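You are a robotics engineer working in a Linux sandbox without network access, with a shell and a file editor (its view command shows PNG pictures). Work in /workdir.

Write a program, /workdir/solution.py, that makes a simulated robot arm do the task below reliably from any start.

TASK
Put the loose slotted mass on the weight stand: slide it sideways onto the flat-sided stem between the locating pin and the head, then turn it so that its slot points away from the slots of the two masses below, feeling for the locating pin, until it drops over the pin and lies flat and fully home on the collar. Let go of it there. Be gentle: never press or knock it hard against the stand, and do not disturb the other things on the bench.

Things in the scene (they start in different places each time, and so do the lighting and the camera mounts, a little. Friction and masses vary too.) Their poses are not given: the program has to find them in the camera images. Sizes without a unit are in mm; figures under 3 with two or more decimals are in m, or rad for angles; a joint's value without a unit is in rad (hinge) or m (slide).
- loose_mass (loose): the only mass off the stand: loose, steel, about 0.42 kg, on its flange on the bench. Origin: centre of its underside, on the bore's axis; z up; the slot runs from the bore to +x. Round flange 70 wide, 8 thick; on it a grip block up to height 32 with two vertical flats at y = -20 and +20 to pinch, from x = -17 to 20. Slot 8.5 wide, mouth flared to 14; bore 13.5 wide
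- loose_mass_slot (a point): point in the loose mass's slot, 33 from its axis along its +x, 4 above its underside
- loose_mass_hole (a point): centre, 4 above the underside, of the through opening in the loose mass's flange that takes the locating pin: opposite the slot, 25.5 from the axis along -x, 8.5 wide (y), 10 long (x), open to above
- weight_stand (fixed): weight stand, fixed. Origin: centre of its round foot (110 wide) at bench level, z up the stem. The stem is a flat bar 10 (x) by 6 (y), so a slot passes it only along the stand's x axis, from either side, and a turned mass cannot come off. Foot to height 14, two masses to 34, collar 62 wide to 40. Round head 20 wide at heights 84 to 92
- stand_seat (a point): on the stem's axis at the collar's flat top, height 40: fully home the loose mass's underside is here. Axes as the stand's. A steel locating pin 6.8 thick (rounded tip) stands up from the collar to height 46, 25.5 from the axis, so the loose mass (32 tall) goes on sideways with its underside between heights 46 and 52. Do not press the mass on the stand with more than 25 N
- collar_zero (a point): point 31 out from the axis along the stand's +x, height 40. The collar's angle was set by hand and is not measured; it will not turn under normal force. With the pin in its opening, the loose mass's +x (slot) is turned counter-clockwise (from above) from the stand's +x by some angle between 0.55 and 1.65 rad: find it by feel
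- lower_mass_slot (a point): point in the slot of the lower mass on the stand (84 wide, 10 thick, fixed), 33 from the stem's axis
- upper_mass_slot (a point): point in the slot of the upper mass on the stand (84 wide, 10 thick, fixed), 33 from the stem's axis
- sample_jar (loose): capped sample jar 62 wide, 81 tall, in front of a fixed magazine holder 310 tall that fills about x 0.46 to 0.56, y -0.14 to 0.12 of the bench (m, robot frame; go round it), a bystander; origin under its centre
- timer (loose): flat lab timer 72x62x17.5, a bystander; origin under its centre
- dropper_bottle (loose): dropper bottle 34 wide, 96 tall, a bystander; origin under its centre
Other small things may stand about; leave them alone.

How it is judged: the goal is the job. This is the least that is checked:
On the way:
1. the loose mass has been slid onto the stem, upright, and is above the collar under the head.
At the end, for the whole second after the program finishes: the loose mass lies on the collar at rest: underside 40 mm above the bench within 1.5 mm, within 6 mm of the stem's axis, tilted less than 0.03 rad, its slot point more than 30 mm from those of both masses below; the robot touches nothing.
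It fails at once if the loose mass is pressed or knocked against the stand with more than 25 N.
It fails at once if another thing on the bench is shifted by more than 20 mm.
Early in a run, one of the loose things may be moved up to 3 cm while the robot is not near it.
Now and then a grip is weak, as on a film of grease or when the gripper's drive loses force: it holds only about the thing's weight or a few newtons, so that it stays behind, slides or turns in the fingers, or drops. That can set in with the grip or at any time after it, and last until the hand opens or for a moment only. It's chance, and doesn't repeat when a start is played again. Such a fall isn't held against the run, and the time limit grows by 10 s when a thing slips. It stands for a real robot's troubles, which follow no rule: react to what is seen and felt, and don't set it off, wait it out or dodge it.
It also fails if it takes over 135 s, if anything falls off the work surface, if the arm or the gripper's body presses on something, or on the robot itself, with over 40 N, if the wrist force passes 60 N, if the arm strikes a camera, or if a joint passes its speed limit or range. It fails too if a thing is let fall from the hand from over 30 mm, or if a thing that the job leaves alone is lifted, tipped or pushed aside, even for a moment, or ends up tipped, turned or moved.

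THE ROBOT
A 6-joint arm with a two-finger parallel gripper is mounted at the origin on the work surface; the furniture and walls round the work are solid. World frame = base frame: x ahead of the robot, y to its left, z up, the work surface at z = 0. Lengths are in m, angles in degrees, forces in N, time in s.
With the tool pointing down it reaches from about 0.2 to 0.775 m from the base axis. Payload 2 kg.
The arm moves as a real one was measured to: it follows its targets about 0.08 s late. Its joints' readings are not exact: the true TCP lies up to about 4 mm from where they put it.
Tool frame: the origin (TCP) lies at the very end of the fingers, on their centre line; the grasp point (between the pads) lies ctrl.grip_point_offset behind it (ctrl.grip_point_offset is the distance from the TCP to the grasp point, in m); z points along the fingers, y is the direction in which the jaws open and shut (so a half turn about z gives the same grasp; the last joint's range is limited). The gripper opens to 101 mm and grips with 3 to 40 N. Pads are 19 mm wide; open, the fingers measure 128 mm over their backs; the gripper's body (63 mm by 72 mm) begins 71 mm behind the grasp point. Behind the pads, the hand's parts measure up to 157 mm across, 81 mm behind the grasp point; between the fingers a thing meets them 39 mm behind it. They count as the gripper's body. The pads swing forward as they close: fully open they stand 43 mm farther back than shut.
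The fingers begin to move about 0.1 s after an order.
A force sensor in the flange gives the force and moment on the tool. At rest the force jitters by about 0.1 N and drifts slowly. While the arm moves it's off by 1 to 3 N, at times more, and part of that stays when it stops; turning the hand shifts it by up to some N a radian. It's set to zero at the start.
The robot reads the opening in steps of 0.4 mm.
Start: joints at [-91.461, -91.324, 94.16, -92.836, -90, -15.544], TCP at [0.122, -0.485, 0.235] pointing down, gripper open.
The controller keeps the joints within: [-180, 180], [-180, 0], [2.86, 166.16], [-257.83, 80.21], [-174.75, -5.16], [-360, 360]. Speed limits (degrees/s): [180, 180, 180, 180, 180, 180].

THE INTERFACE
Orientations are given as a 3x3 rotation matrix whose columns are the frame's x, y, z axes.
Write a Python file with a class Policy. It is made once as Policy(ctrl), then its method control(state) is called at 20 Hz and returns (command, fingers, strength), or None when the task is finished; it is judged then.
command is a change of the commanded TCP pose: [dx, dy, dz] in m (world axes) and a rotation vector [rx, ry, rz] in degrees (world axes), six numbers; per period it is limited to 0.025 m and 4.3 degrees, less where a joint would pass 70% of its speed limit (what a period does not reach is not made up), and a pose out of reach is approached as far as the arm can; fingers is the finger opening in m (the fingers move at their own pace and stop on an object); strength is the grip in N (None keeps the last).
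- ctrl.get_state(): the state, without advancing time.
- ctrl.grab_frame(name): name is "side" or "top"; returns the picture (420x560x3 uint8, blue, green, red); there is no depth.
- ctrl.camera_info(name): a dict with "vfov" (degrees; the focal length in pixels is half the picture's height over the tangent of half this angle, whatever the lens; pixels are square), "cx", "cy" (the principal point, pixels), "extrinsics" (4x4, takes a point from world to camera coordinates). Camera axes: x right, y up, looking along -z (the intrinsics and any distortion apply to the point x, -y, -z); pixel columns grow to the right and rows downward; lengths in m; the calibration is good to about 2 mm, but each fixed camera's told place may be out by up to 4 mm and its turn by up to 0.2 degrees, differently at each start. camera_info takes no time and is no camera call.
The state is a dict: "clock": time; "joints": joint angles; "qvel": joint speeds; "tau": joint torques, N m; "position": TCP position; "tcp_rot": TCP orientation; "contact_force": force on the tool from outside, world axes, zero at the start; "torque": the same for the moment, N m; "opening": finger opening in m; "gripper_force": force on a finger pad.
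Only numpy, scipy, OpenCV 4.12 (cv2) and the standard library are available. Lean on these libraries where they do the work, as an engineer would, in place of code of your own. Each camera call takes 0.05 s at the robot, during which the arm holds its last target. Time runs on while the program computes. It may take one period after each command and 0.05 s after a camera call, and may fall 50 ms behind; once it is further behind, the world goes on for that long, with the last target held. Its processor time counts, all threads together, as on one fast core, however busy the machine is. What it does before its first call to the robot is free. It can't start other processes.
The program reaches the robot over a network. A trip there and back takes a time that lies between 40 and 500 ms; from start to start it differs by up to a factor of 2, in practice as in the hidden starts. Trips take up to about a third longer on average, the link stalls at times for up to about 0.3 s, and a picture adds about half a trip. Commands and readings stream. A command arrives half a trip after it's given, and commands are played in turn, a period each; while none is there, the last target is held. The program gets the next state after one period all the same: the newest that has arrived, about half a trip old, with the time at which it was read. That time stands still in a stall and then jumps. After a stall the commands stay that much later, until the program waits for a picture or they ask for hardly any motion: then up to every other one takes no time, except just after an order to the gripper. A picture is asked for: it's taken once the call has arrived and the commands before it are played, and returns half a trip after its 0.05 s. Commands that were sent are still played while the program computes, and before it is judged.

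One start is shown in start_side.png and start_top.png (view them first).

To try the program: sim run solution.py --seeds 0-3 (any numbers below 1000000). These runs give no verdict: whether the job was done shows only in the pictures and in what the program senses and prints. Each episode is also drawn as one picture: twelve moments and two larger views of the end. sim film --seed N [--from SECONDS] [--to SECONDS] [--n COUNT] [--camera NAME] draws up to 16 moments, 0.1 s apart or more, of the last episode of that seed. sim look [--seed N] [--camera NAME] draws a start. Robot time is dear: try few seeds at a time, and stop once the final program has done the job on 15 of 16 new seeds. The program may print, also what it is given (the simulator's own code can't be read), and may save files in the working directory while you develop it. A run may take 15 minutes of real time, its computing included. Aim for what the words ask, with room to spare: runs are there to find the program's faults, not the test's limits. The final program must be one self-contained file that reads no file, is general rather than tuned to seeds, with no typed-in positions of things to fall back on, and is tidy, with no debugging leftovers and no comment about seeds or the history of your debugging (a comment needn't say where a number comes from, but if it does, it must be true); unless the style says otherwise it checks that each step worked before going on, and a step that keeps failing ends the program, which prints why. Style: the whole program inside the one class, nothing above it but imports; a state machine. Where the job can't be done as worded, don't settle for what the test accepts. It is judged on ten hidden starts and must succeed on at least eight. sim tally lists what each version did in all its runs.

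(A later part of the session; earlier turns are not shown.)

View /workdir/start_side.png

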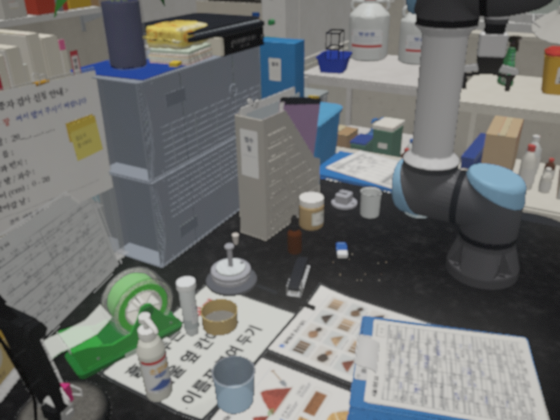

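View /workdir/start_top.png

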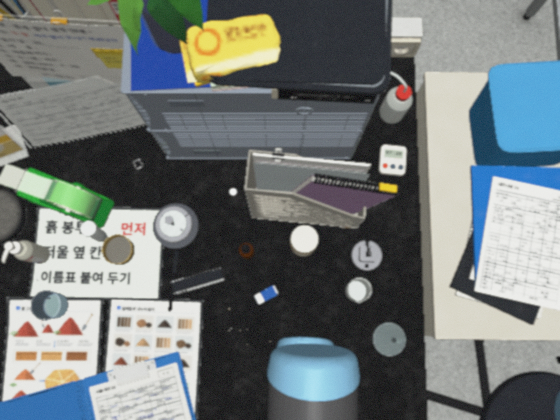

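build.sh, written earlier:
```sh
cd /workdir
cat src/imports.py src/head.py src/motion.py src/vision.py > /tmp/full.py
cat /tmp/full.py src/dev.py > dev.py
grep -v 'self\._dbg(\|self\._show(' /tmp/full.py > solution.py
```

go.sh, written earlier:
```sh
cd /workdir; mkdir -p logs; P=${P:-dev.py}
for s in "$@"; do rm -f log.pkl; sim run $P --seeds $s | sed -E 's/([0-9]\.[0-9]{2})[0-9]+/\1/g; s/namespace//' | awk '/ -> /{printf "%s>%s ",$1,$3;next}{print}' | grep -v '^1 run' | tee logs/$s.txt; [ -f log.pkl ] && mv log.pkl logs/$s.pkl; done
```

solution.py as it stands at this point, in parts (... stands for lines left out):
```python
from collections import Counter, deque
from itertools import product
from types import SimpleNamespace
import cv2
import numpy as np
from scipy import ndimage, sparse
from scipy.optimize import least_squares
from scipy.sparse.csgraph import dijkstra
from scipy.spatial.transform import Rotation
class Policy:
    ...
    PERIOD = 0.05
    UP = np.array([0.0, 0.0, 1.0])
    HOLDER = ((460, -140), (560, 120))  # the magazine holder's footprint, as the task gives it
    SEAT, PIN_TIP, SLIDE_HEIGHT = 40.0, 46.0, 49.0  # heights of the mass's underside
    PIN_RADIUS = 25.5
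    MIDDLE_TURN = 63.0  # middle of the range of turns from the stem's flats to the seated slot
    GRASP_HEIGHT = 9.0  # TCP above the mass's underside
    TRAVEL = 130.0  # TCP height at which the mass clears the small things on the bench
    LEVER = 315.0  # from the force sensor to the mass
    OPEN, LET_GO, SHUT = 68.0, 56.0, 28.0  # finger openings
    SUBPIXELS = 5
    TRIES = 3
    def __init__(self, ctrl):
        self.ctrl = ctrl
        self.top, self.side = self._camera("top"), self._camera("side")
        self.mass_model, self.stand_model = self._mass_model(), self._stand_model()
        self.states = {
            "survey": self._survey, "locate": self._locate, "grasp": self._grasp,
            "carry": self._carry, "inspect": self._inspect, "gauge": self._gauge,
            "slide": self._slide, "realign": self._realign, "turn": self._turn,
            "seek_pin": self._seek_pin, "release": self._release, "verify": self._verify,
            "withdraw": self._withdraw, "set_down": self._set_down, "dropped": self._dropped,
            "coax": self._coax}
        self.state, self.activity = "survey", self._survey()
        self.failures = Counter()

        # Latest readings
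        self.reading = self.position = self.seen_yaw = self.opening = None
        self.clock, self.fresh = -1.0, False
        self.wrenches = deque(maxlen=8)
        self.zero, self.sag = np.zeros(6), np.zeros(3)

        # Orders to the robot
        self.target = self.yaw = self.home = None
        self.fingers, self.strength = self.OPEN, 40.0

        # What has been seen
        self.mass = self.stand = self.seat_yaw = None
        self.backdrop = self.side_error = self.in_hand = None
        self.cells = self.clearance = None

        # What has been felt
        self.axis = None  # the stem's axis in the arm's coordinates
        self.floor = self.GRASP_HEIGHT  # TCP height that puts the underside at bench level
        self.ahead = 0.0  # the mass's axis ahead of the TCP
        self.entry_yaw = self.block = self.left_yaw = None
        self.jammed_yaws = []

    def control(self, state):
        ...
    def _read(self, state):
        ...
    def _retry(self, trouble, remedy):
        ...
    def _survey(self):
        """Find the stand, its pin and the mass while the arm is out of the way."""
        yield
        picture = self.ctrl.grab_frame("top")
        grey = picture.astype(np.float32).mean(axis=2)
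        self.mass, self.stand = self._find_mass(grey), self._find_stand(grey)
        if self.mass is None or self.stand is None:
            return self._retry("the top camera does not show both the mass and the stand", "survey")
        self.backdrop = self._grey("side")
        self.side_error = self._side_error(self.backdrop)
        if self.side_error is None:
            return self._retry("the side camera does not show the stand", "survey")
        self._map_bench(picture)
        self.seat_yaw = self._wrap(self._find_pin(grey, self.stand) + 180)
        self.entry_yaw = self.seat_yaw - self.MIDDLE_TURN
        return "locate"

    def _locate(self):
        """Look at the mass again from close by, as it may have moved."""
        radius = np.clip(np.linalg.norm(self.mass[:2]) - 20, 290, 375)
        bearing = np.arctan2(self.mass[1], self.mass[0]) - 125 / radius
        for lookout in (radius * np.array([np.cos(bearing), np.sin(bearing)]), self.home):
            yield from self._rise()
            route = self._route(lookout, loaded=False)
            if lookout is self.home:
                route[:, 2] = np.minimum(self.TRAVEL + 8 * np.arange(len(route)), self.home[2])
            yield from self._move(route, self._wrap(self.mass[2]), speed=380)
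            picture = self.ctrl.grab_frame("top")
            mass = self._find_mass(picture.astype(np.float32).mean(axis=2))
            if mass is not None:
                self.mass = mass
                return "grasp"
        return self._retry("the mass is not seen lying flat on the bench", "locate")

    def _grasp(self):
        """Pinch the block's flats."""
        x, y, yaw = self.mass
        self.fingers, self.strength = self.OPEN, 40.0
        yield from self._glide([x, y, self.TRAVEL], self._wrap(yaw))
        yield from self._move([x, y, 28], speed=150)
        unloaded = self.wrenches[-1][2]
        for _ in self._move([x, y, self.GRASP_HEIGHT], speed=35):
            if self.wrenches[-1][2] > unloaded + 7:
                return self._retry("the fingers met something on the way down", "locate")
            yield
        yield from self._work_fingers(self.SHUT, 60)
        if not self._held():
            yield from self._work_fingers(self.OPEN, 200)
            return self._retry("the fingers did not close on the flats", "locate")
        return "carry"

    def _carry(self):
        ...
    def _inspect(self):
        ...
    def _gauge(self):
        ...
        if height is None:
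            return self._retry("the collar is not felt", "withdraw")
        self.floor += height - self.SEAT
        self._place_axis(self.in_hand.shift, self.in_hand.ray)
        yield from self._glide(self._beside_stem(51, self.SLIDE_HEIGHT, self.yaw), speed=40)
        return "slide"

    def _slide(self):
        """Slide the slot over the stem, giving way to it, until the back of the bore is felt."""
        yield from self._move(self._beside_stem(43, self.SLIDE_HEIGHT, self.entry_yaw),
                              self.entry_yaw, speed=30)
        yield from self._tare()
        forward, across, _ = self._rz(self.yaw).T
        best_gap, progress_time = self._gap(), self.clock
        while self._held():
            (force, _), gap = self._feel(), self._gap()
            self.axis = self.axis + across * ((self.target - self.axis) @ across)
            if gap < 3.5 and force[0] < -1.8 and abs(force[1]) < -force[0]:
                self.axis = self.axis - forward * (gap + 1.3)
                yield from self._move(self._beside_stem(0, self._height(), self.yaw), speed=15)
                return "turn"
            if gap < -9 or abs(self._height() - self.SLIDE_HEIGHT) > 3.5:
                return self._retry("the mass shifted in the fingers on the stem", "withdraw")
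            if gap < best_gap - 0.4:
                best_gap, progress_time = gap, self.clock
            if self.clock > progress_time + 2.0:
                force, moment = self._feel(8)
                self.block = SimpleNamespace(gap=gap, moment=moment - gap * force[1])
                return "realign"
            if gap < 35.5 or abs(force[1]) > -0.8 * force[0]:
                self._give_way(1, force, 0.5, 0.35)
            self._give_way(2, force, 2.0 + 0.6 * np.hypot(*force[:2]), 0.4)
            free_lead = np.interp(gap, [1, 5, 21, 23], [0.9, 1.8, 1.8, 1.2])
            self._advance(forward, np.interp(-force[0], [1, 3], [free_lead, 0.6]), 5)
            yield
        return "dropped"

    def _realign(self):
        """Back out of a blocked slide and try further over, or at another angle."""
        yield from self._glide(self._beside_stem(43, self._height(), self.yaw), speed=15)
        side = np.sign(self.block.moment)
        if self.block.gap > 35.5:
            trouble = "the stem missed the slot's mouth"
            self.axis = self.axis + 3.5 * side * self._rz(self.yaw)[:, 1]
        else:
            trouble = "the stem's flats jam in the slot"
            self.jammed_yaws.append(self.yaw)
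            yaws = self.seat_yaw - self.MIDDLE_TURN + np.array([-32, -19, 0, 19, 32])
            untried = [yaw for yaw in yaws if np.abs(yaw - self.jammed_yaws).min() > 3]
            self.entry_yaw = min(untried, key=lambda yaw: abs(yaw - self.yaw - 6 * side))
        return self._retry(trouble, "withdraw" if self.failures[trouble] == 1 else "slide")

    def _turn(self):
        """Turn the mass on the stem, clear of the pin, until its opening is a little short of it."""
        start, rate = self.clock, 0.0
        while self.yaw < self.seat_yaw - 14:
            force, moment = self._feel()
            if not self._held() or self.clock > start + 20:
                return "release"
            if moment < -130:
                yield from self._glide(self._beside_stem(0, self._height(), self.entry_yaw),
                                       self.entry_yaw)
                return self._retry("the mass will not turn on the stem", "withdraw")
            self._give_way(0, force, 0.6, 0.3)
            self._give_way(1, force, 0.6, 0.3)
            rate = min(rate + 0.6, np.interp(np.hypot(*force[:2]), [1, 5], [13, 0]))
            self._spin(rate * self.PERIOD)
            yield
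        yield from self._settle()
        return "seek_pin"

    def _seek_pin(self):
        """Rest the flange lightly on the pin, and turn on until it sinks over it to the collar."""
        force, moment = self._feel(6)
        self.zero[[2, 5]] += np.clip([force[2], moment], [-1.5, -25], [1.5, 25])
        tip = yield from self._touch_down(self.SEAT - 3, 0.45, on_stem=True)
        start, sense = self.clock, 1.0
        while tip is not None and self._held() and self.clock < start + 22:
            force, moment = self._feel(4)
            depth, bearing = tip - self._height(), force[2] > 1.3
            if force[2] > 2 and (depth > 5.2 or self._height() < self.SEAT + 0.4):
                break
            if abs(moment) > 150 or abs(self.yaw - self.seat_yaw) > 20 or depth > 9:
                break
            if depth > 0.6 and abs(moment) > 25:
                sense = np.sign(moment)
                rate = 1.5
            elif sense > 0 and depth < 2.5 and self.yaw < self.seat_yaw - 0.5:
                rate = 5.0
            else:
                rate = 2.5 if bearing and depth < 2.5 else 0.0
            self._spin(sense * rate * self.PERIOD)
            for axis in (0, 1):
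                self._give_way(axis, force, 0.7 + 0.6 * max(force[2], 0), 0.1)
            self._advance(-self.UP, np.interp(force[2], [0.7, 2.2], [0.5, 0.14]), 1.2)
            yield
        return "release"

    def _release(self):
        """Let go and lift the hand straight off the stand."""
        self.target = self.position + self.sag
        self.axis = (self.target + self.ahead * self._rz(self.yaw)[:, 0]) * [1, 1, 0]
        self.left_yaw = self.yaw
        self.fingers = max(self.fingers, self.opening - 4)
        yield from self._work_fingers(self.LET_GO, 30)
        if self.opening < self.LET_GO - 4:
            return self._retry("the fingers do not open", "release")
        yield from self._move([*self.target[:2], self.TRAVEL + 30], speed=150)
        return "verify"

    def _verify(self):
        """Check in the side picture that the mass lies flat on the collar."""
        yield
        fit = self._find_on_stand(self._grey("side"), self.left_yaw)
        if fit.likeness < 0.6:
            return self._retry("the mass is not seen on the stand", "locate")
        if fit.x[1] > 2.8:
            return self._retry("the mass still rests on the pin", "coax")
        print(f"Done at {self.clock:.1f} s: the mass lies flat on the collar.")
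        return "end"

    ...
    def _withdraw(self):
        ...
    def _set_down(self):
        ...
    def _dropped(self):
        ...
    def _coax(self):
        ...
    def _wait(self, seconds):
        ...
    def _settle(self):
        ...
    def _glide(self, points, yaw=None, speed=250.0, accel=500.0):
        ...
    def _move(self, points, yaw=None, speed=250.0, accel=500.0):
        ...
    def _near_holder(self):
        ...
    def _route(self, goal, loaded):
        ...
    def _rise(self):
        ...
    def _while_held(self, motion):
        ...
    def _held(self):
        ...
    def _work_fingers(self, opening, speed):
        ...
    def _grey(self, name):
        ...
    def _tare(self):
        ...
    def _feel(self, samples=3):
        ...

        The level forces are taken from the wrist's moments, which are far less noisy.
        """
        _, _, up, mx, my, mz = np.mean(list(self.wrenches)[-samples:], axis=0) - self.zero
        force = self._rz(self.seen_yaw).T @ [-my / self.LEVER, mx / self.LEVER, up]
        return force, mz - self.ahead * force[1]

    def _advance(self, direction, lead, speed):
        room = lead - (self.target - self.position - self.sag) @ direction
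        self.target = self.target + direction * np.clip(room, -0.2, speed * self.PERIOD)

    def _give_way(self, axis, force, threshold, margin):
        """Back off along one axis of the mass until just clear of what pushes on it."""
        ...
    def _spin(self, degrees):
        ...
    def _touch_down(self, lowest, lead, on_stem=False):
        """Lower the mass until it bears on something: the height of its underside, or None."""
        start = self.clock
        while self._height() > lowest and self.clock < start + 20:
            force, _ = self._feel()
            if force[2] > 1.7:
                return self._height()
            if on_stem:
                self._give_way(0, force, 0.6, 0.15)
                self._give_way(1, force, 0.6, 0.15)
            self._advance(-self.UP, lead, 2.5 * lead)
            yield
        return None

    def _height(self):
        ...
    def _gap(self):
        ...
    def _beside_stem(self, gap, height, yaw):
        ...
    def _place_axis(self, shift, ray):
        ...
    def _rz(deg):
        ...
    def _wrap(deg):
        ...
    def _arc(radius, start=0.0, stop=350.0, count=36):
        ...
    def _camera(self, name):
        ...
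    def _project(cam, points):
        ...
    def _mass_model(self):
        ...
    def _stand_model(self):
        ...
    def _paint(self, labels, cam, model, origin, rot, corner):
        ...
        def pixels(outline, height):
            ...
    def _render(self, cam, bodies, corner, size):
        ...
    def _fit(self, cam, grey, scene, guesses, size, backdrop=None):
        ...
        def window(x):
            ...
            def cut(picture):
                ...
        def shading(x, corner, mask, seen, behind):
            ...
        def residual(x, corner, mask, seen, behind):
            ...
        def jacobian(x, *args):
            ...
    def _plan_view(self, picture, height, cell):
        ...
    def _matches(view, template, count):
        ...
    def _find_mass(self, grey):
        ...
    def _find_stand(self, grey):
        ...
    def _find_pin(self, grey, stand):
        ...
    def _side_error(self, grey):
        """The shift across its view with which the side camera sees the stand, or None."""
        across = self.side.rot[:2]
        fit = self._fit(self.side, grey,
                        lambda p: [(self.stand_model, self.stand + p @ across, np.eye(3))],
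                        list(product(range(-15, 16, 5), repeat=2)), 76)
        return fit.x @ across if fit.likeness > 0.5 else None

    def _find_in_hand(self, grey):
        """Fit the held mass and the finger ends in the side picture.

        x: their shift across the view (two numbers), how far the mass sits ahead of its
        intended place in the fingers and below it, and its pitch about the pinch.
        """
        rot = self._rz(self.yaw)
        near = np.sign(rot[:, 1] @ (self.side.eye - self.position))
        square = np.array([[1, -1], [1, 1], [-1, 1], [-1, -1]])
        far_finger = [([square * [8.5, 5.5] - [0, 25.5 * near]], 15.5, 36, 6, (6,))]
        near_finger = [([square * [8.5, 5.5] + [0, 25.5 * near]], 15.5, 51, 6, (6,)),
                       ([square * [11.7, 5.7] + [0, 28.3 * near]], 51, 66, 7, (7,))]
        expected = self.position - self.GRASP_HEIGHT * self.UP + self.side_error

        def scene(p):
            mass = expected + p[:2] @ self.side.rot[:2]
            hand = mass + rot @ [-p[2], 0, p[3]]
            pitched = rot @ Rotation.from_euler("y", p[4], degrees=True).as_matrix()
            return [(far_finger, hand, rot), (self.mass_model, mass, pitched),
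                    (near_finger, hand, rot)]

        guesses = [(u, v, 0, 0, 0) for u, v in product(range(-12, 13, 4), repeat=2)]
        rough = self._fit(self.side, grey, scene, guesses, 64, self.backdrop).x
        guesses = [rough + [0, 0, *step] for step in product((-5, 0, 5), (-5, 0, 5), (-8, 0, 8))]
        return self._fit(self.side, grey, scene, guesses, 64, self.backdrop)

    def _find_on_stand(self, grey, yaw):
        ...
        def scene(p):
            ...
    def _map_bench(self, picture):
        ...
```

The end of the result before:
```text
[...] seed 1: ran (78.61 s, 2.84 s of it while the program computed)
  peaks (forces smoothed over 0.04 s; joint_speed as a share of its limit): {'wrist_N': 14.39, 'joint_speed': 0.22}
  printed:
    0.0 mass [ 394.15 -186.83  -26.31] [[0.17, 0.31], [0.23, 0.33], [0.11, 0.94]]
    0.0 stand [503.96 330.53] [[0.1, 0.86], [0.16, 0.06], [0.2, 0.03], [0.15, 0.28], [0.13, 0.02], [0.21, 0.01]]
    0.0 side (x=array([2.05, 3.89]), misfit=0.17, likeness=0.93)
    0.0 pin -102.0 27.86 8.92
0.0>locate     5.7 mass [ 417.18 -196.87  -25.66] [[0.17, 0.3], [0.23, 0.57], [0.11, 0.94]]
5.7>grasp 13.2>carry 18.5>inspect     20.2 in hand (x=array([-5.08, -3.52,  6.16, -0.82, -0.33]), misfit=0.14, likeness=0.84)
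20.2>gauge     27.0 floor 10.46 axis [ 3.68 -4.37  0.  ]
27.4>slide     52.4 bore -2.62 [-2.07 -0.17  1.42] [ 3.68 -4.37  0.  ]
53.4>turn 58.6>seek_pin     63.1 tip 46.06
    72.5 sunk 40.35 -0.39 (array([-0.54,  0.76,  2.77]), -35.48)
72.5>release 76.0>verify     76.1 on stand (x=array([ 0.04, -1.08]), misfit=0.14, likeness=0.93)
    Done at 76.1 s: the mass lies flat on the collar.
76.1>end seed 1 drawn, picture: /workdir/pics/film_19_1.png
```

```bash
cd /workdir; python3 plot.py logs/0.pkl 25 106; cp /tmp/p.png /tmp/p0.png; python3 plot.py logs/6.pkl 36 92; python3 - <<'E'
import pickle,numpy as np
np.set_printoptions(precision=1,suppress=True,linewidth=200)
L=pickle.load(open('logs/6.pkl','rb'))['log']
for l in L[::3]:
    if 10<l['clock']<14: print('%.2f'%l['clock'],l['position']*1e3,l['contact_force'],l['torque']*1e3,round(l['opening']*1e3,1),round(l['gripper_force']))
E
sim film --seed 6 --from 5 --to 14 --n 12 --camera side
```

View /tmp/p0.png

View /tmp/p.png

```text
10.03 [ 400.1 -160.6   19.9] [-2.8  0.1  0.5] [ 16.1  88.7 -50. ] 68.2 0
10.19 [ 400.1 -160.6   14.5] [-2.9 -0.   0.7] [ -2.   94.  -32.2] 68.2 0
10.29 [ 400.1 -160.6   11.9] [-2.9 -0.3  0.4] [ -4.9 104.  -45.3] 68.2 0
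10.48 [ 400.1 -160.6    9.1] [-3.   0.4  0.7] [  0.4  99.7 -42.2] 68.2 0
10.66 [ 400.1 -160.6    9. ] [-3.1  0.   0.9] [ -3.2 105.7 -39.5] 68.2 0
10.81 [ 400.1 -160.6    9. ] [-3.2  0.1  0.8] [-16.4 117.5 -52.2] 68.2 0
10.93 [ 400.1 -160.6    9. ] [-3.2  0.1  0.9] [ 10.2 110.2 -41.1] 68.2 0
11.11 [ 400.1 -160.6    9. ] [-3.1  0.1  1. ] [  3.8 114.1 -49.4] 68.2 0
11.27 [ 400.1 -160.6    9. ] [-3.  -0.2  0.6] [-15.9  88.4 -35. ] 63.2 0
11.38 [ 400.1 -160.6    9. ] [-3.1  0.1  0.9] [  3.9 102.9 -44.4] 56.4 0
11.54 [ 400.2 -160.3    9. ] [-2.6  2.7  2.3] [838.6 -39.7  15.7] 47.2 1
11.69 [ 400.2 -160.3    9. ] [-2.3  2.1  2. ] [809.2 -33.9   8.3] 38.3 1
11.86 [ 400.1 -160.3    8.9] [-3.4  2.1  1.1] [687.6 246.7  -4.2] 28.4 1
12.02 [ 400.  -160.3    8.9] [-3.6  2.4  1.2] [748.9 233.8  -1.6] 28.0 1
12.14 [ 400.  -160.3    8.9] [-3.5  2.2  1. ] [746.2 234.7 -10. ] 28.0 1
12.22 [ 400.  -160.3    8.9] [-3.5  2.4  1.2] [758.5 244.5  -7.3] 28.0 1
12.41 [ 400.  -160.3    8.9] [-3.5  2.4  1.2] [759.7 238.3  -1.1] 28.0 1
12.61 [ 400.  -160.3    8.9] [-3.6  2.3  1.3] [743.  230.6  12.7] 28.0 1
12.77 [ 400.  -160.3    8.9] [-3.6  2.2  1.2] [747.8 237.6   5. ] 28.0 1
12.88 [ 400.  -160.3    8.9] [-3.6  2.2  1.3] [744.1 221.9   1.7] 28.0 1
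13.07 [ 400.1 -160.6    9. ] [-3.1 -0.3  0.2] [ 10.8  94.8 -36.1] 40.5 0
13.20 [ 400.1 -160.6    9. ] [-3.1  0.1  0.2] [  9.6  87.2 -43.8] 57.5 0
13.37 [ 400.1 -160.6    9. ] [-3.  -0.1  0.2] [ -2.9  81.9 -41.7] 68.2 0
13.43 [ 400.1 -160.6    9. ] [-2.9 -0.2  0.1] [  8.2  79.8 -35.8] 68.2 0
13.67 [ 400.1 -160.6    9. ] [-3.1 -0.   0.1] [  0.   92.2 -29.5] 68.2 0
13.82 [ 400.1 -160.6    9. ] [-3.1  0.1  0.2] [ -5.6  89.9 -31.2] 68.2 0
13.93 [ 400.1 -160.6    9. ] [-3.1 -0.1  0. ] [ -2.4  80.3 -32.3] 68.2 0
picture: /workdir/pics/part_1_6.png
```

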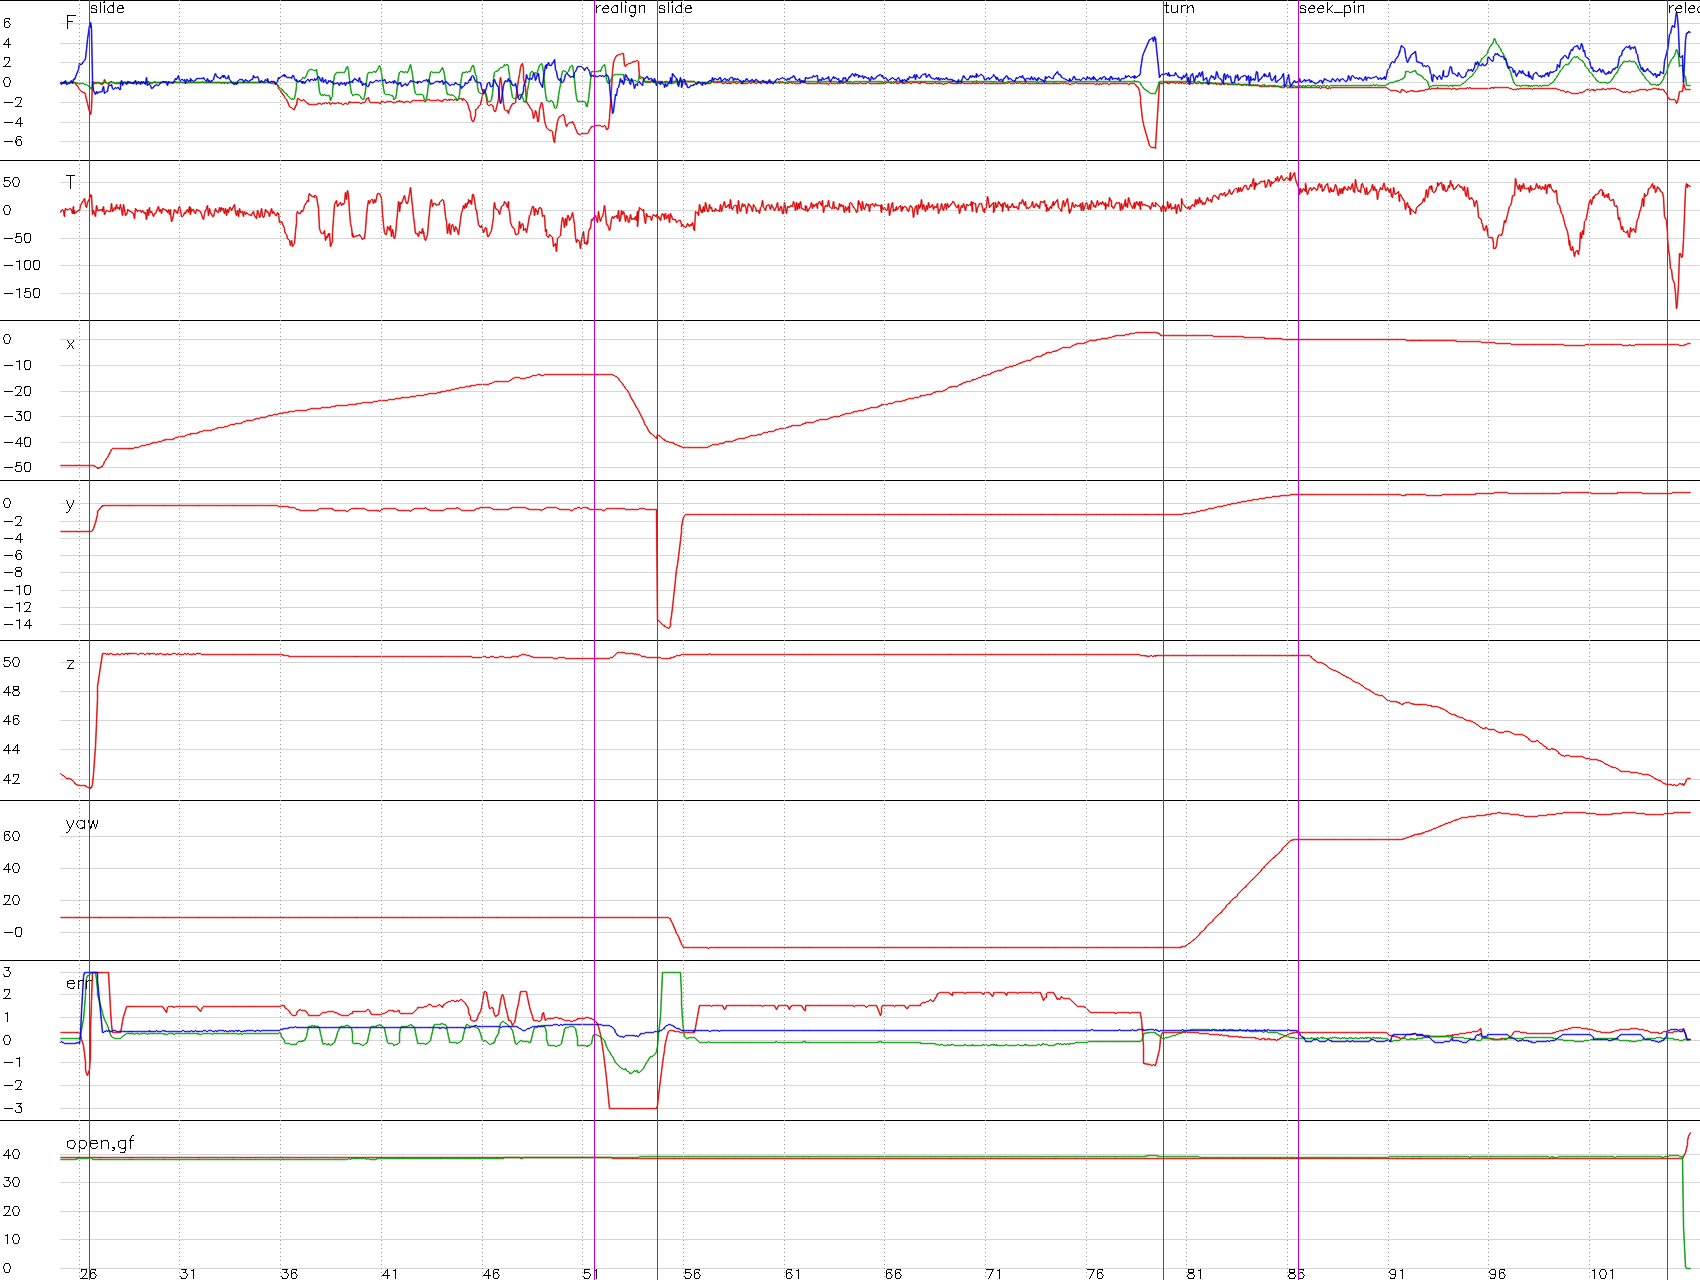

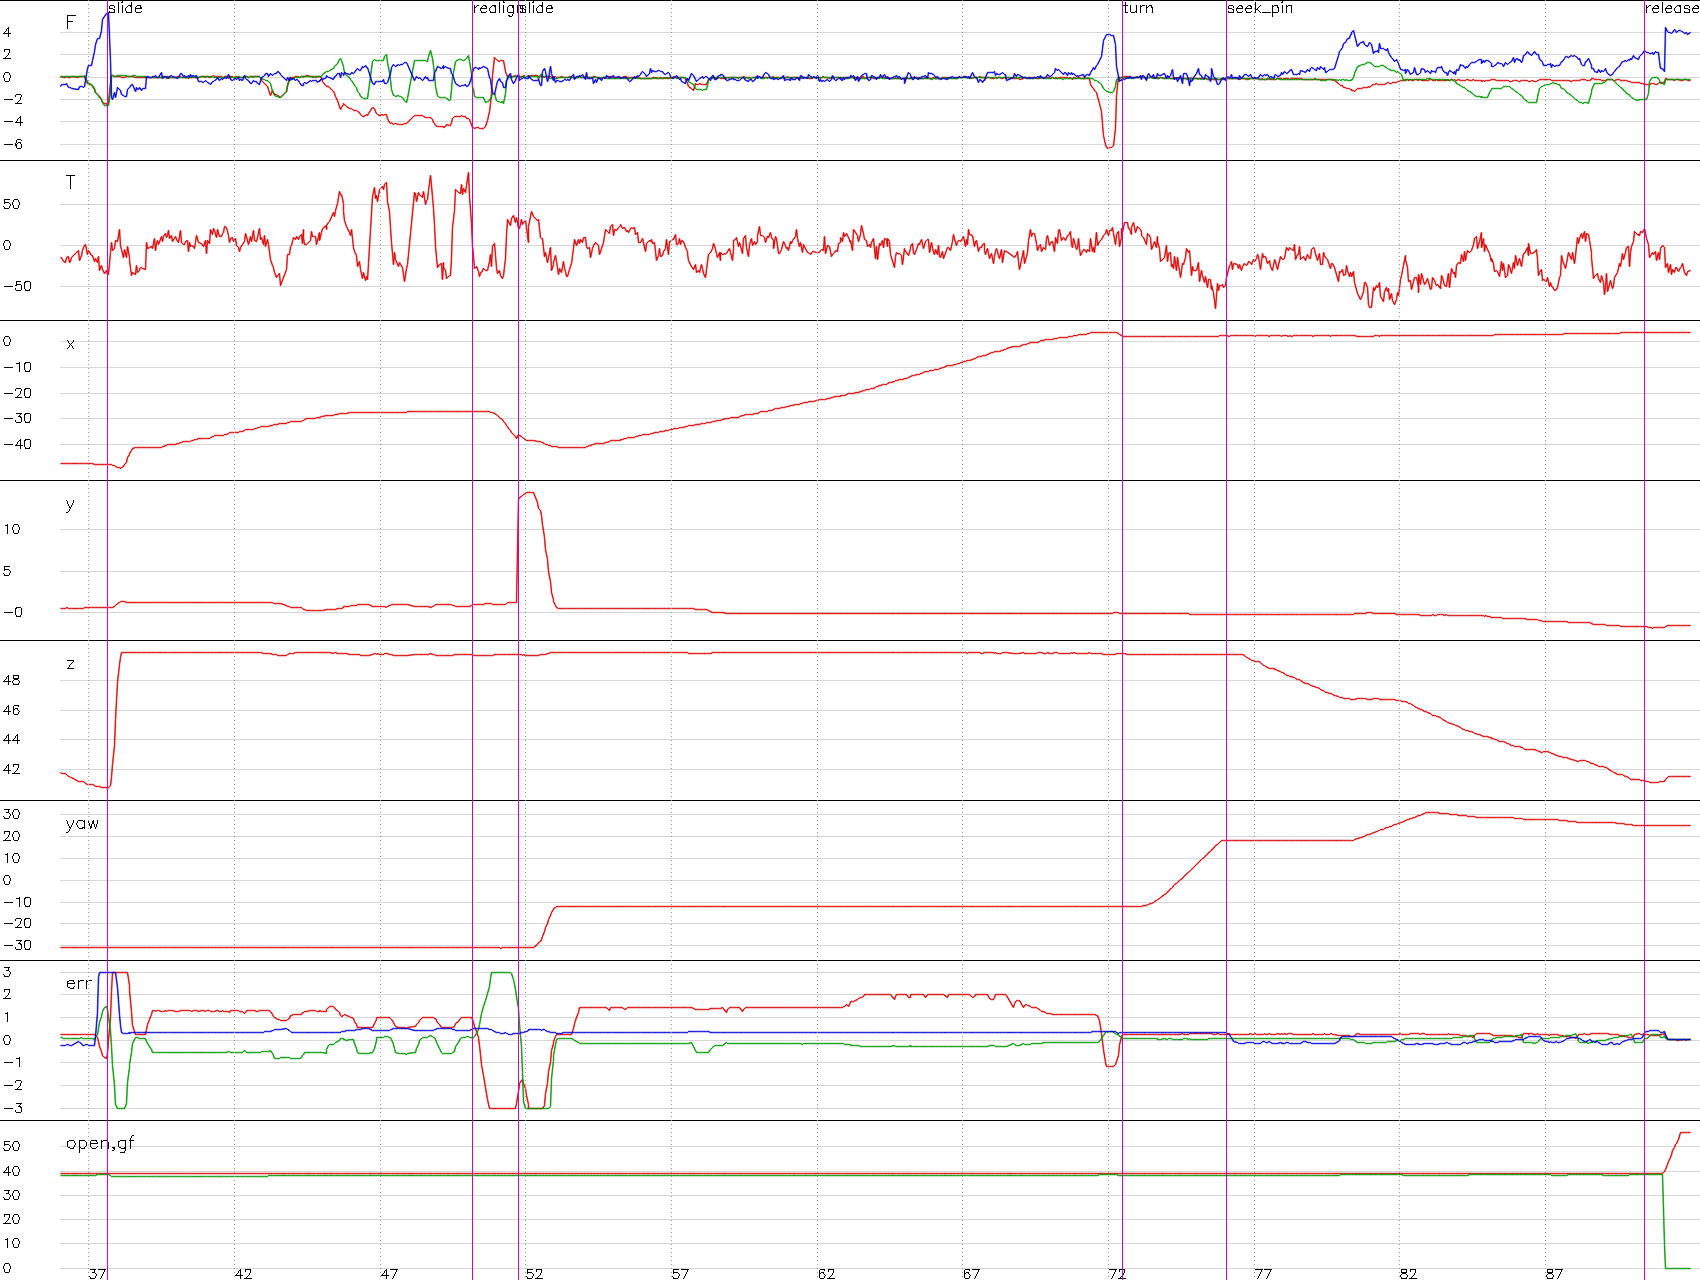

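```bash
cd /workdir; cat > ed.py <<'E'
def rep(f,a,b):
    s=open('src/'+f+'.py').read(); assert s.count(a)==1,(s.count(a),a); open('src/'+f+'.py','w').write(s.replace(a,b))
def span(f,a,b,new):
    s=open('src/'+f+'.py').read(); i=s.index(a); j=s.index(b,i) if b else len(s); open('src/'+f+'.py','w').write(s[:i]+new+s[j:])
E
python3 - <<'E'
from ed import *
rep('vision','''    def _find_in_hand(''','''    def _side_offset(self, grey):
        """The shift across its view with which the side camera sees the mass on the bench."""
        place, rot = np.array([*self.mass[:2], 0]) + self.side_error, self._rz(self.mass[2])
        fit = self._fit(self.side, grey,
                        lambda p: [(self.mass_model, place + p @ self.side.rot[:2], rot)],
                        list(product(range(-12, 13, 4), repeat=2)), 48)
        self._dbg("side offset", fit)
        return fit.x

    def _find_in_hand(''')
rep('vision','fit.likeness > 0.5 else','fit.likeness > 0.35 else')
rep('head','''        self._map_bench(picture)
''','''        self.mass_offset = self._side_offset(self.backdrop)
        self._map_bench(picture)
''')
rep('head','''        self.cells = self.clearance = None
''','''        self.cells = self.clearance = self.mass_offset = self.doubted = None
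''')
rep('head','''        yield from self._move([x, y, 28], speed=150)
        unloaded = self.wrenches[-1][2]
''','''        yield from self._move([x, y, 55], speed=150)
        if self.doubted is None or np.linalg.norm(self.doubted - [x, y]) > 3:
            if np.linalg.norm(self._side_offset(self._grey("side")) - self.mass_offset) > 3.5:
                self.doubted = self.mass[:2]
                return self._retry("the mass seems to have moved", "locate")
        unloaded = self.wrenches[-1][2]
        yield from self._glide([x, y, 24], speed=100)
''')
rep('head','"""Pinch the block\'s flats."""','"""Pinch the block\'s flats, after a last check from the side that the mass is there."""')
rep('head',"self.GRASP_HEIGHT], speed=35)","self.GRASP_HEIGHT], speed=25)")
rep('motion','''    def _advance(''','''    def _follow_drift(self):
        """Let the zero follow the sensor's slow drift while nothing is being touched."""
        force, _ = self._feel()
        if self.fresh and np.hypot(*force[:2]) < 0.3 and abs(force[2]) < 1.2:
            self.zero = self.zero + 0.05 * (self.wrenches[-1] - self.zero)

    def _advance(''')
rep('motion','''            if on_stem:''','''            self._follow_drift()
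            if on_stem:''')
span('head','    def _slide(','    def _release(','''    def _slide(self):
        """Slide the slot over the stem, giving way to it, until the back of the bore is felt."""
        yield from self._move(self._beside_stem(42, self.SLIDE_HEIGHT, self.entry_yaw),
                              self.entry_yaw, speed=30)
        yield from self._tare()
        forward, across, _ = self._rz(self.yaw).T
        best_gap, progress_time, free_time, drag = self._gap(), self.clock, self.clock, []
        while self._held():
            (force, moment), gap = self._feel(), self._gap()
            self.axis = self.axis + across * ((self.position + self.sag - self.axis) @ across)
            if gap < 2.5 and force[0] < -1.8 and abs(force[1]) < -force[0]:
                self._dbg("bore", gap, force, self.axis - self.stand)
                self.axis = self.axis - forward * (gap + 1.4)
                yield from self._move(self._beside_stem(0, self._height(), self.yaw), speed=15)
                return "turn"
            if gap < -9 or abs(self._height() - self.SLIDE_HEIGHT) > 3.5:
                return self._retry("the mass shifted in the fingers on the stem", "withdraw")
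            if gap < best_gap - 0.4:
                best_gap, progress_time = gap, self.clock
            if force[0] > -1.0:
                free_time, drag = self.clock, []
            drag.append((force[1], moment - gap * force[1]))
            pushes, twists = np.transpose(drag)
            wedged = pushes.min() < -0.7 and pushes.max() > 0.7
            if self.clock > progress_time + 2.5 or wedged and gap > 10 and self.clock > free_time + 2.5:
                self.block = SimpleNamespace(gap=gap, wedged=wedged, twist=twists.mean(),
                                             first_push=pushes[:6].mean())
                self._dbg("block", self.block, force)
                return "realign"
            if gap < 36.5 or abs(force[1]) > -0.6 * force[0]:
                self._give_way(1, force, 0.4, 0.35)
            self._give_way(2, force, 2.0 + 0.8 * np.hypot(*force[:2]), 0.4)
            self._follow_drift()
            free_lead = np.interp(gap, [1, 4, 21, 23], [1.0, 2.0, 2.0, 1.5])
            self._advance(forward, np.interp(-force[0], [1, 3], [free_lead, 0.6]), 5)
            yield
        return "dropped"

    def _realign(self):
        """Back out of a blocked slide and try further over, or at another angle."""
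        block = self.block
        yield from self._glide(self._beside_stem(42, self._height(), self.yaw), speed=20)
        if block.gap > 36.5:
            self.axis = self.axis + 3.5 * np.sign(block.twist) * self._rz(self.yaw)[:, 1]
            trouble = "the stem missed the slot's mouth"
            return self._retry(trouble, "withdraw" if self.failures[trouble] % 2 else "slide")
        if not block.wedged:
            return self._retry("something blocks the slide", "withdraw")
        # A skewed stem twists the mass towards its flats, and the corner that wedges it
        # pushes it to the same side.
        sense = np.sign(block.twist + 12 * np.sign(block.first_push))
        self.jammed_yaws.append(self.yaw)
        yaws = self.seat_yaw - self.MIDDLE_TURN + np.array([-34, -20, 0, 20, 34])
        untried = [yaw for yaw in yaws if np.abs(yaw - self.jammed_yaws).min() > 3]
        self.entry_yaw = min(untried, key=lambda yaw: abs(yaw - self.yaw - 20 * sense))
        return self._retry("the stem's flats jam in the slot", "slide")

    def _turn(self):
        """Turn the mass on the stem, clear of the pin, until its opening is a little short of it."""
        start, rate = self.clock, 0.0
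        while self.yaw < self.seat_yaw - 14:
            force, moment = self._feel()
            if not self._held() or self.clock > start + 20:
                return "release"
            if moment < -130:
                yield from self._glide(self._beside_stem(0, self._height(), self.entry_yaw),
                                       self.entry_yaw)
                return self._retry("the mass will not turn on the stem", "withdraw")
            self._give_way(0, force, 0.5, 0.3)
            self._give_way(1, force, 0.5, 0.3)
            self._follow_drift()
            rate = min(rate + 0.6, np.interp(np.hypot(*force[:2]), [1, 5], [14, 0]))
            self._spin(rate * self.PERIOD)
            yield
        yield from self._settle()
        return "seek_pin"

    def _seek_pin(self):
        """Rest the flange lightly on the pin, and turn on until it sinks over it to the collar."""
        tip = yield from self._touch_down(self.SEAT - 3, 0.5, on_stem=True)
        self._dbg("tip", tip)
        start, sense = self.clock, 1.0
        while tip is not None and self._held() and self.clock < start + 20:
            force, moment = self._feel(4)
            depth = tip - self._height()
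            if force[2] > 2 and (depth > 5.2 or self._height() < self.SEAT + 0.4):
                break
            if abs(moment) > 180 or abs(self.yaw - self.seat_yaw) > 20 or depth > 9:
                break
            pin_at_side = depth > 0.8 and abs(force[1]) > 0.7 and moment / force[1] < -12
            if pin_at_side:
                sense, rate = np.sign(moment), 1.2
            elif sense > 0 and depth < 2.8 and self.yaw < self.seat_yaw - 0.5:
                rate = 5.0
            else:
                rate = 2.5 if force[2] > 1.3 and depth < 2.5 else 0.0
            self._spin(sense * rate * self.PERIOD)
            for axis in (0,) if pin_at_side else (0, 1):
                self._give_way(axis, force, 0.7 + 0.6 * max(force[2], 0), 0.1)
            if depth > 0.8:
                self._follow_drift()
            self._advance(-self.UP, np.interp(force[2], [0.7, 2.2], [0.55, 0.14]), 1.3)
            yield
        self._dbg("sunk", self._height(), self.yaw - self.seat_yaw, self._feel())
        return "release"

''')
rep('head','''        if fit.likeness < 0.6:
            return self._retry("the mass is not seen on the stand", "locate")''','''        if fit.likeness < 0.4:
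            return self._retry("the mass is not seen on the stand", "verify")''')
rep('head',"            if mass is not None:\n","            if mass is not None and np.linalg.norm(mass[:2] - self.stand[:2]) > 70:\n")
E
sh build.sh; sh go.sh 6 3 4 5 7 9 | grep -v ' 0.0 \(mass\|stand\|side (\)'
```

```text
seed 6: ran (100.66 s, 3.42 s of it while the program computed)
  peaks (forces smoothed over 0.04 s; joint_speed as a share of its limit): {'wrist_N': 11.54, 'joint_speed': 0.24}
  printed:
    0.0 side offset (x=array([ 1.59, -1.52]), misfit=0.14, likeness=0.92)
    0.0 pin -148.0 26.00 6.22
0.0>locate     5.4 mass [ 400.16 -160.61  -30.58] [[0.2, 0.31], [0.21, 0.4], [0.11, 0.97]]
5.4>grasp     9.1 side offset (x=array([ 11.16, -11.15]), misfit=0.20, likeness=0.48)
    9.1 s: the mass seems to have moved; next: locate.
9.1>locate     12.7 mass [ 423.66 -163.1   -30.61] [[0.2, 0.32], [0.22, 0.18], [0.1, 0.97]]
12.7>grasp     16.4 side offset (x=array([ 1.78, -1.34]), misfit=0.14, likeness=0.93)
20.9>carry 26.2>inspect     27.7 in hand (x=array([ 2.21, -1.75,  0.13, -2.01, -0.34]), misfit=0.14, likeness=0.93)
27.7>gauge     34.0 floor 10.23 axis [ 2.72 -0.02  0.  ]
34.4>slide     43.1 block (gap=29.50, wedged=True, twist=6.16, first_push=-0.03) [-4.65 -1.4   1.54]
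43.1>realign     44.2 s: the stem's flats jam in the slot; next: slide.
44.2>slide     52.2 block (gap=32.35, wedged=True, twist=-9.13, first_push=-0.66) [-4.06  1.27 -0.68]
52.2>realign     53.1 s: the stem's flats jam in the slot; next: slide.
53.1>slide     60.4 block (gap=33.17, wedged=True, twist=-6.80, first_push=0.57) [-4.32 -1.83  1.46]
60.4>realign     61.1 s: the stem's flats jam in the slot; next: slide.
61.1>slide     78.8 bore -0.65 [-2.09 -0.34  1.19] [ 3.29 -0.13  0.  ]
79.6>turn 82.9>seek_pin     86.5 tip 45.87
    94.9 sunk 40.08 0.12 (array([-1.26,  0.24,  2.45]), -21.12)
94.9>release 98.3>verify     98.3 on stand (x=array([-1.27, -1.87]), misfit=0.16, likeness=0.90)
    Done at 98.3 s: the mass lies flat on the collar.
98.3>end seed 6 drawn, picture: /workdir/pics/film_20_6.png
seed 3: ran (72.27 s, 3.01 s of it while the program computed)
  peaks (forces smoothed over 0.04 s; joint_speed as a share of its limit): {'wrist_N': 12.92, 'joint_speed': 0.21}
  printed:
    0.0 side offset (x=array([1.07, 0.96]), misfit=0.15, likeness=0.91)
    0.0 pin -112.0 32.81 2.24
0.0>locate     5.9 mass [ 415.18 -177.63  -15.59] [[0.2, 0.33], [0.21, 0.2], [0.12, 0.92]]
5.9>grasp     9.8 side offset (x=array([0.91, 0.9 ]), misfit=0.14, likeness=0.92)
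14.6>carry 19.3>inspect     21.0 in hand (x=array([ 3.92,  0.34, -0.61, -1.31, -0.95]), misfit=0.14, likeness=0.94)
21.0>gauge     28.2 floor 9.85 axis [1.57 3.89 0.  ]
28.6>slide     47.7 bore -2.13 [-2.81 -0.32  1.91] [1.61 3.45 0.  ]
48.7>turn 53.6>seek_pin     57.6 tip 45.96
    66.3 sunk 40.13 -0.41 (array([-0.85,  1.01,  2.77]), -27.68)
66.3>release 69.8>verify     69.9 on stand (x=array([-0.21, -1.12]), misfit=0.16, likeness=0.91)
    Done at 69.9 s: the mass lies flat on the collar.
69.9>end seed 3 drawn, picture: /workdir/pics/film_21_3.png
seed 4: ran (61.69 s, 2.91 s of it while the program computed)
  peaks (forces smoothed over 0.04 s; joint_speed as a share of its limit): {'wrist_N': 12.47, 'joint_speed': 0.33}
  printed:
    0.0 side offset (x=array([-0.56,  0.63]), misfit=0.11, likeness=0.95)
    0.0 pin -133.0 26.00 10.31
0.0>locate     6.1 mass [414.87 116.95  30.94] [[0.2, 0.34], [0.19, 0.59], [0.11, 0.97]]
6.1>grasp     9.5 side offset (x=array([-0.63,  0.53]), misfit=0.13, likeness=0.72)
13.9>carry 16.9>inspect     18.3 in hand (x=array([ 1.16, -2.68,  2.17, -0.52,  0.1 ]), misfit=0.14, likeness=0.94)
18.3>gauge     23.7 floor 10.71 axis [ 4.38 -1.83  0.  ]
24.1>slide     40.4 bore -2.77 [-2.53 -0.47  1.41] [ 4.39 -1.82  0.  ]
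41.2>turn 46.0>seek_pin     49.4 tip 45.83
    56.2 sunk 40.09 -0.42 (array([-1.18,  0.49,  2.55]), -9.46)
56.2>release 59.5>verify     59.5 on stand (x=array([-0.24, -0.6 ]), misfit=0.16, likeness=0.91)
    Done at 59.5 s: the mass lies flat on the collar.
59.5>end seed 4 drawn, picture: /workdir/pics/film_22_4.png
seed 5: ran (80.59 s, 3.32 s of it while the program computed)
  peaks (forces smoothed over 0.04 s; joint_speed as a share of its limit): {'wrist_N': 13.36, 'joint_speed': 0.2}
  printed:
    0.0 side offset (x=array([0., 0.]), misfit=0.15, likeness=0.92)
    0.0 pin -125.0 28.65 6.90
0.0>locate     5.8 mass [ 398.99 -155.57   -8.25] [[0.2, 0.32], [0.21, 0.48], [0.12, 0.95]]
5.8>grasp     9.8 side offset (x=array([-10.16,   3.12]), misfit=0.18, likeness=0.49)
    9.8 s: the mass seems to have moved; next: locate.
9.8>locate     13.6 mass [ 373.25 -143.78   -9.2 ] [[0.2, 0.32], [0.21, 0.36], [0.14, 0.93]]
13.6>grasp     17.6 side offset (x=array([-0.47,  0.13]), misfit=0.16, likeness=0.93)
22.2>carry 27.1>inspect     28.6 in hand (x=array([ 1.13, -0.83,  1.08, -0.94,  0.25]), misfit=0.14, likeness=0.94)
28.6>gauge     34.9 floor 10.83 axis [1.23 1.44 0.  ]
35.4>slide     55.4 bore -2.01 [-2.21 -0.37  0.61] [1.15 0.89 0.  ]
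56.4>turn 61.3>seek_pin     65.6 tip 45.81
    74.5 sunk 40.10 -0.41 (array([-1.  ,  0.57,  2.5 ]), -17.96)
74.5>release 78.1>verify     78.2 on stand (x=array([-0.91, -1.5 ]), misfit=0.18, likeness=0.89)
    Done at 78.2 s: the mass lies flat on the collar.
78.2>end seed 5 drawn, picture: /workdir/pics/film_23_5.png
seed 7: ran (65.78 s, 3.1 s of it while the program computed)
  peaks (forces smoothed over 0.04 s; joint_speed as a share of its limit): {'wrist_N': 12.95, 'joint_speed': 0.32}
  printed:
    0.0 side offset (x=array([ 0.96, -0.14]), misfit=0.14, likeness=0.93)
    0.0 pin -140.0 26.99 10.61
0.0>locate     6.0 mass [ 377.13 -187.76   33.82] [[0.19, 0.29], [0.12, 0.96], [0.2, 0.53]]
6.0>grasp     9.6 side offset (x=array([ 1.64, -0.49]), misfit=0.17, likeness=0.71)
14.1>carry 19.4>inspect     20.8 in hand (x=array([ 3.88, -2.03, -0.21, -0.86, -0.48]), misfit=0.14, likeness=0.94)
20.8>gauge     26.2 floor 11.18 axis [3.18 1.92 0.  ]
26.6>slide     43.2 bore -3.44 [-2.   -0.32  0.97] [2.87 1.2  0.  ]
44.2>turn 49.0>seek_pin     52.9 tip 45.47
    60.2 sunk 40.05 -0.42 (array([-1.12,  0.2 ,  2.38]), 4.59)
60.2>release 63.6>verify     63.6 on stand (x=array([-0.4 , -0.18]), misfit=0.15, likeness=0.92)
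    Done at 63.6 s: the mass lies flat on the collar.
63.6>end seed 7 drawn, picture: /workdir/pics/film_24_7.png
seed 9: ran (76.44 s, 2.88 s of it while the program computed)
  peaks (forces smoothed over 0.04 s; joint_speed as a share of its limit): {'wrist_N': 12.12, 'joint_speed': 0.28}
  printed:
    0.0 side offset (x=array([-0.5 ,  0.12]), misfit=0.13, likeness=0.93)
    0.0 pin -131.0 29.14 7.16
0.0>locate     6.3 mass [426.86 137.51 -12.55] [[0.19, 0.33], [0.22, 0.35], [0.12, 0.95]]
6.3>grasp     10.0 side offset (x=array([-0.14, -0.01]), misfit=0.14, likeness=0.93)
14.5>carry 17.4>inspect     18.9 in hand (x=array([-2.07, -1.16, -0.83, -0.6 , -0.26]), misfit=0.14, likeness=0.95)
18.9>gauge     25.2 floor 10.35 axis [-2.55 -0.95  0.  ]
25.7>slide     35.6 block (gap=27.56, wedged=True, twist=14.85, first_push=1.12) [-4.49 -2.14  0.93]
35.6>realign     36.8 s: the stem's flats jam in the slot; next: slide.
36.8>slide     55.1 bore -3.09 [-2.74 -0.23  1.36] [-2.68 -1.46  0.  ]
55.9>turn 59.5>seek_pin     63.1 tip 45.96
    70.6 sunk 40.32 -0.47 (array([-1.  ,  0.58,  2.36]), -17.28)
70.6>release 74.0>verify     74.1 on stand (x=array([ 0.24, -0.07]), misfit=0.15, likeness=0.92)
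    Done at 74.1 s: the mass lies flat on the collar.
74.1>end seed 9 drawn, picture: /workdir/pics/film_25_9.png
```

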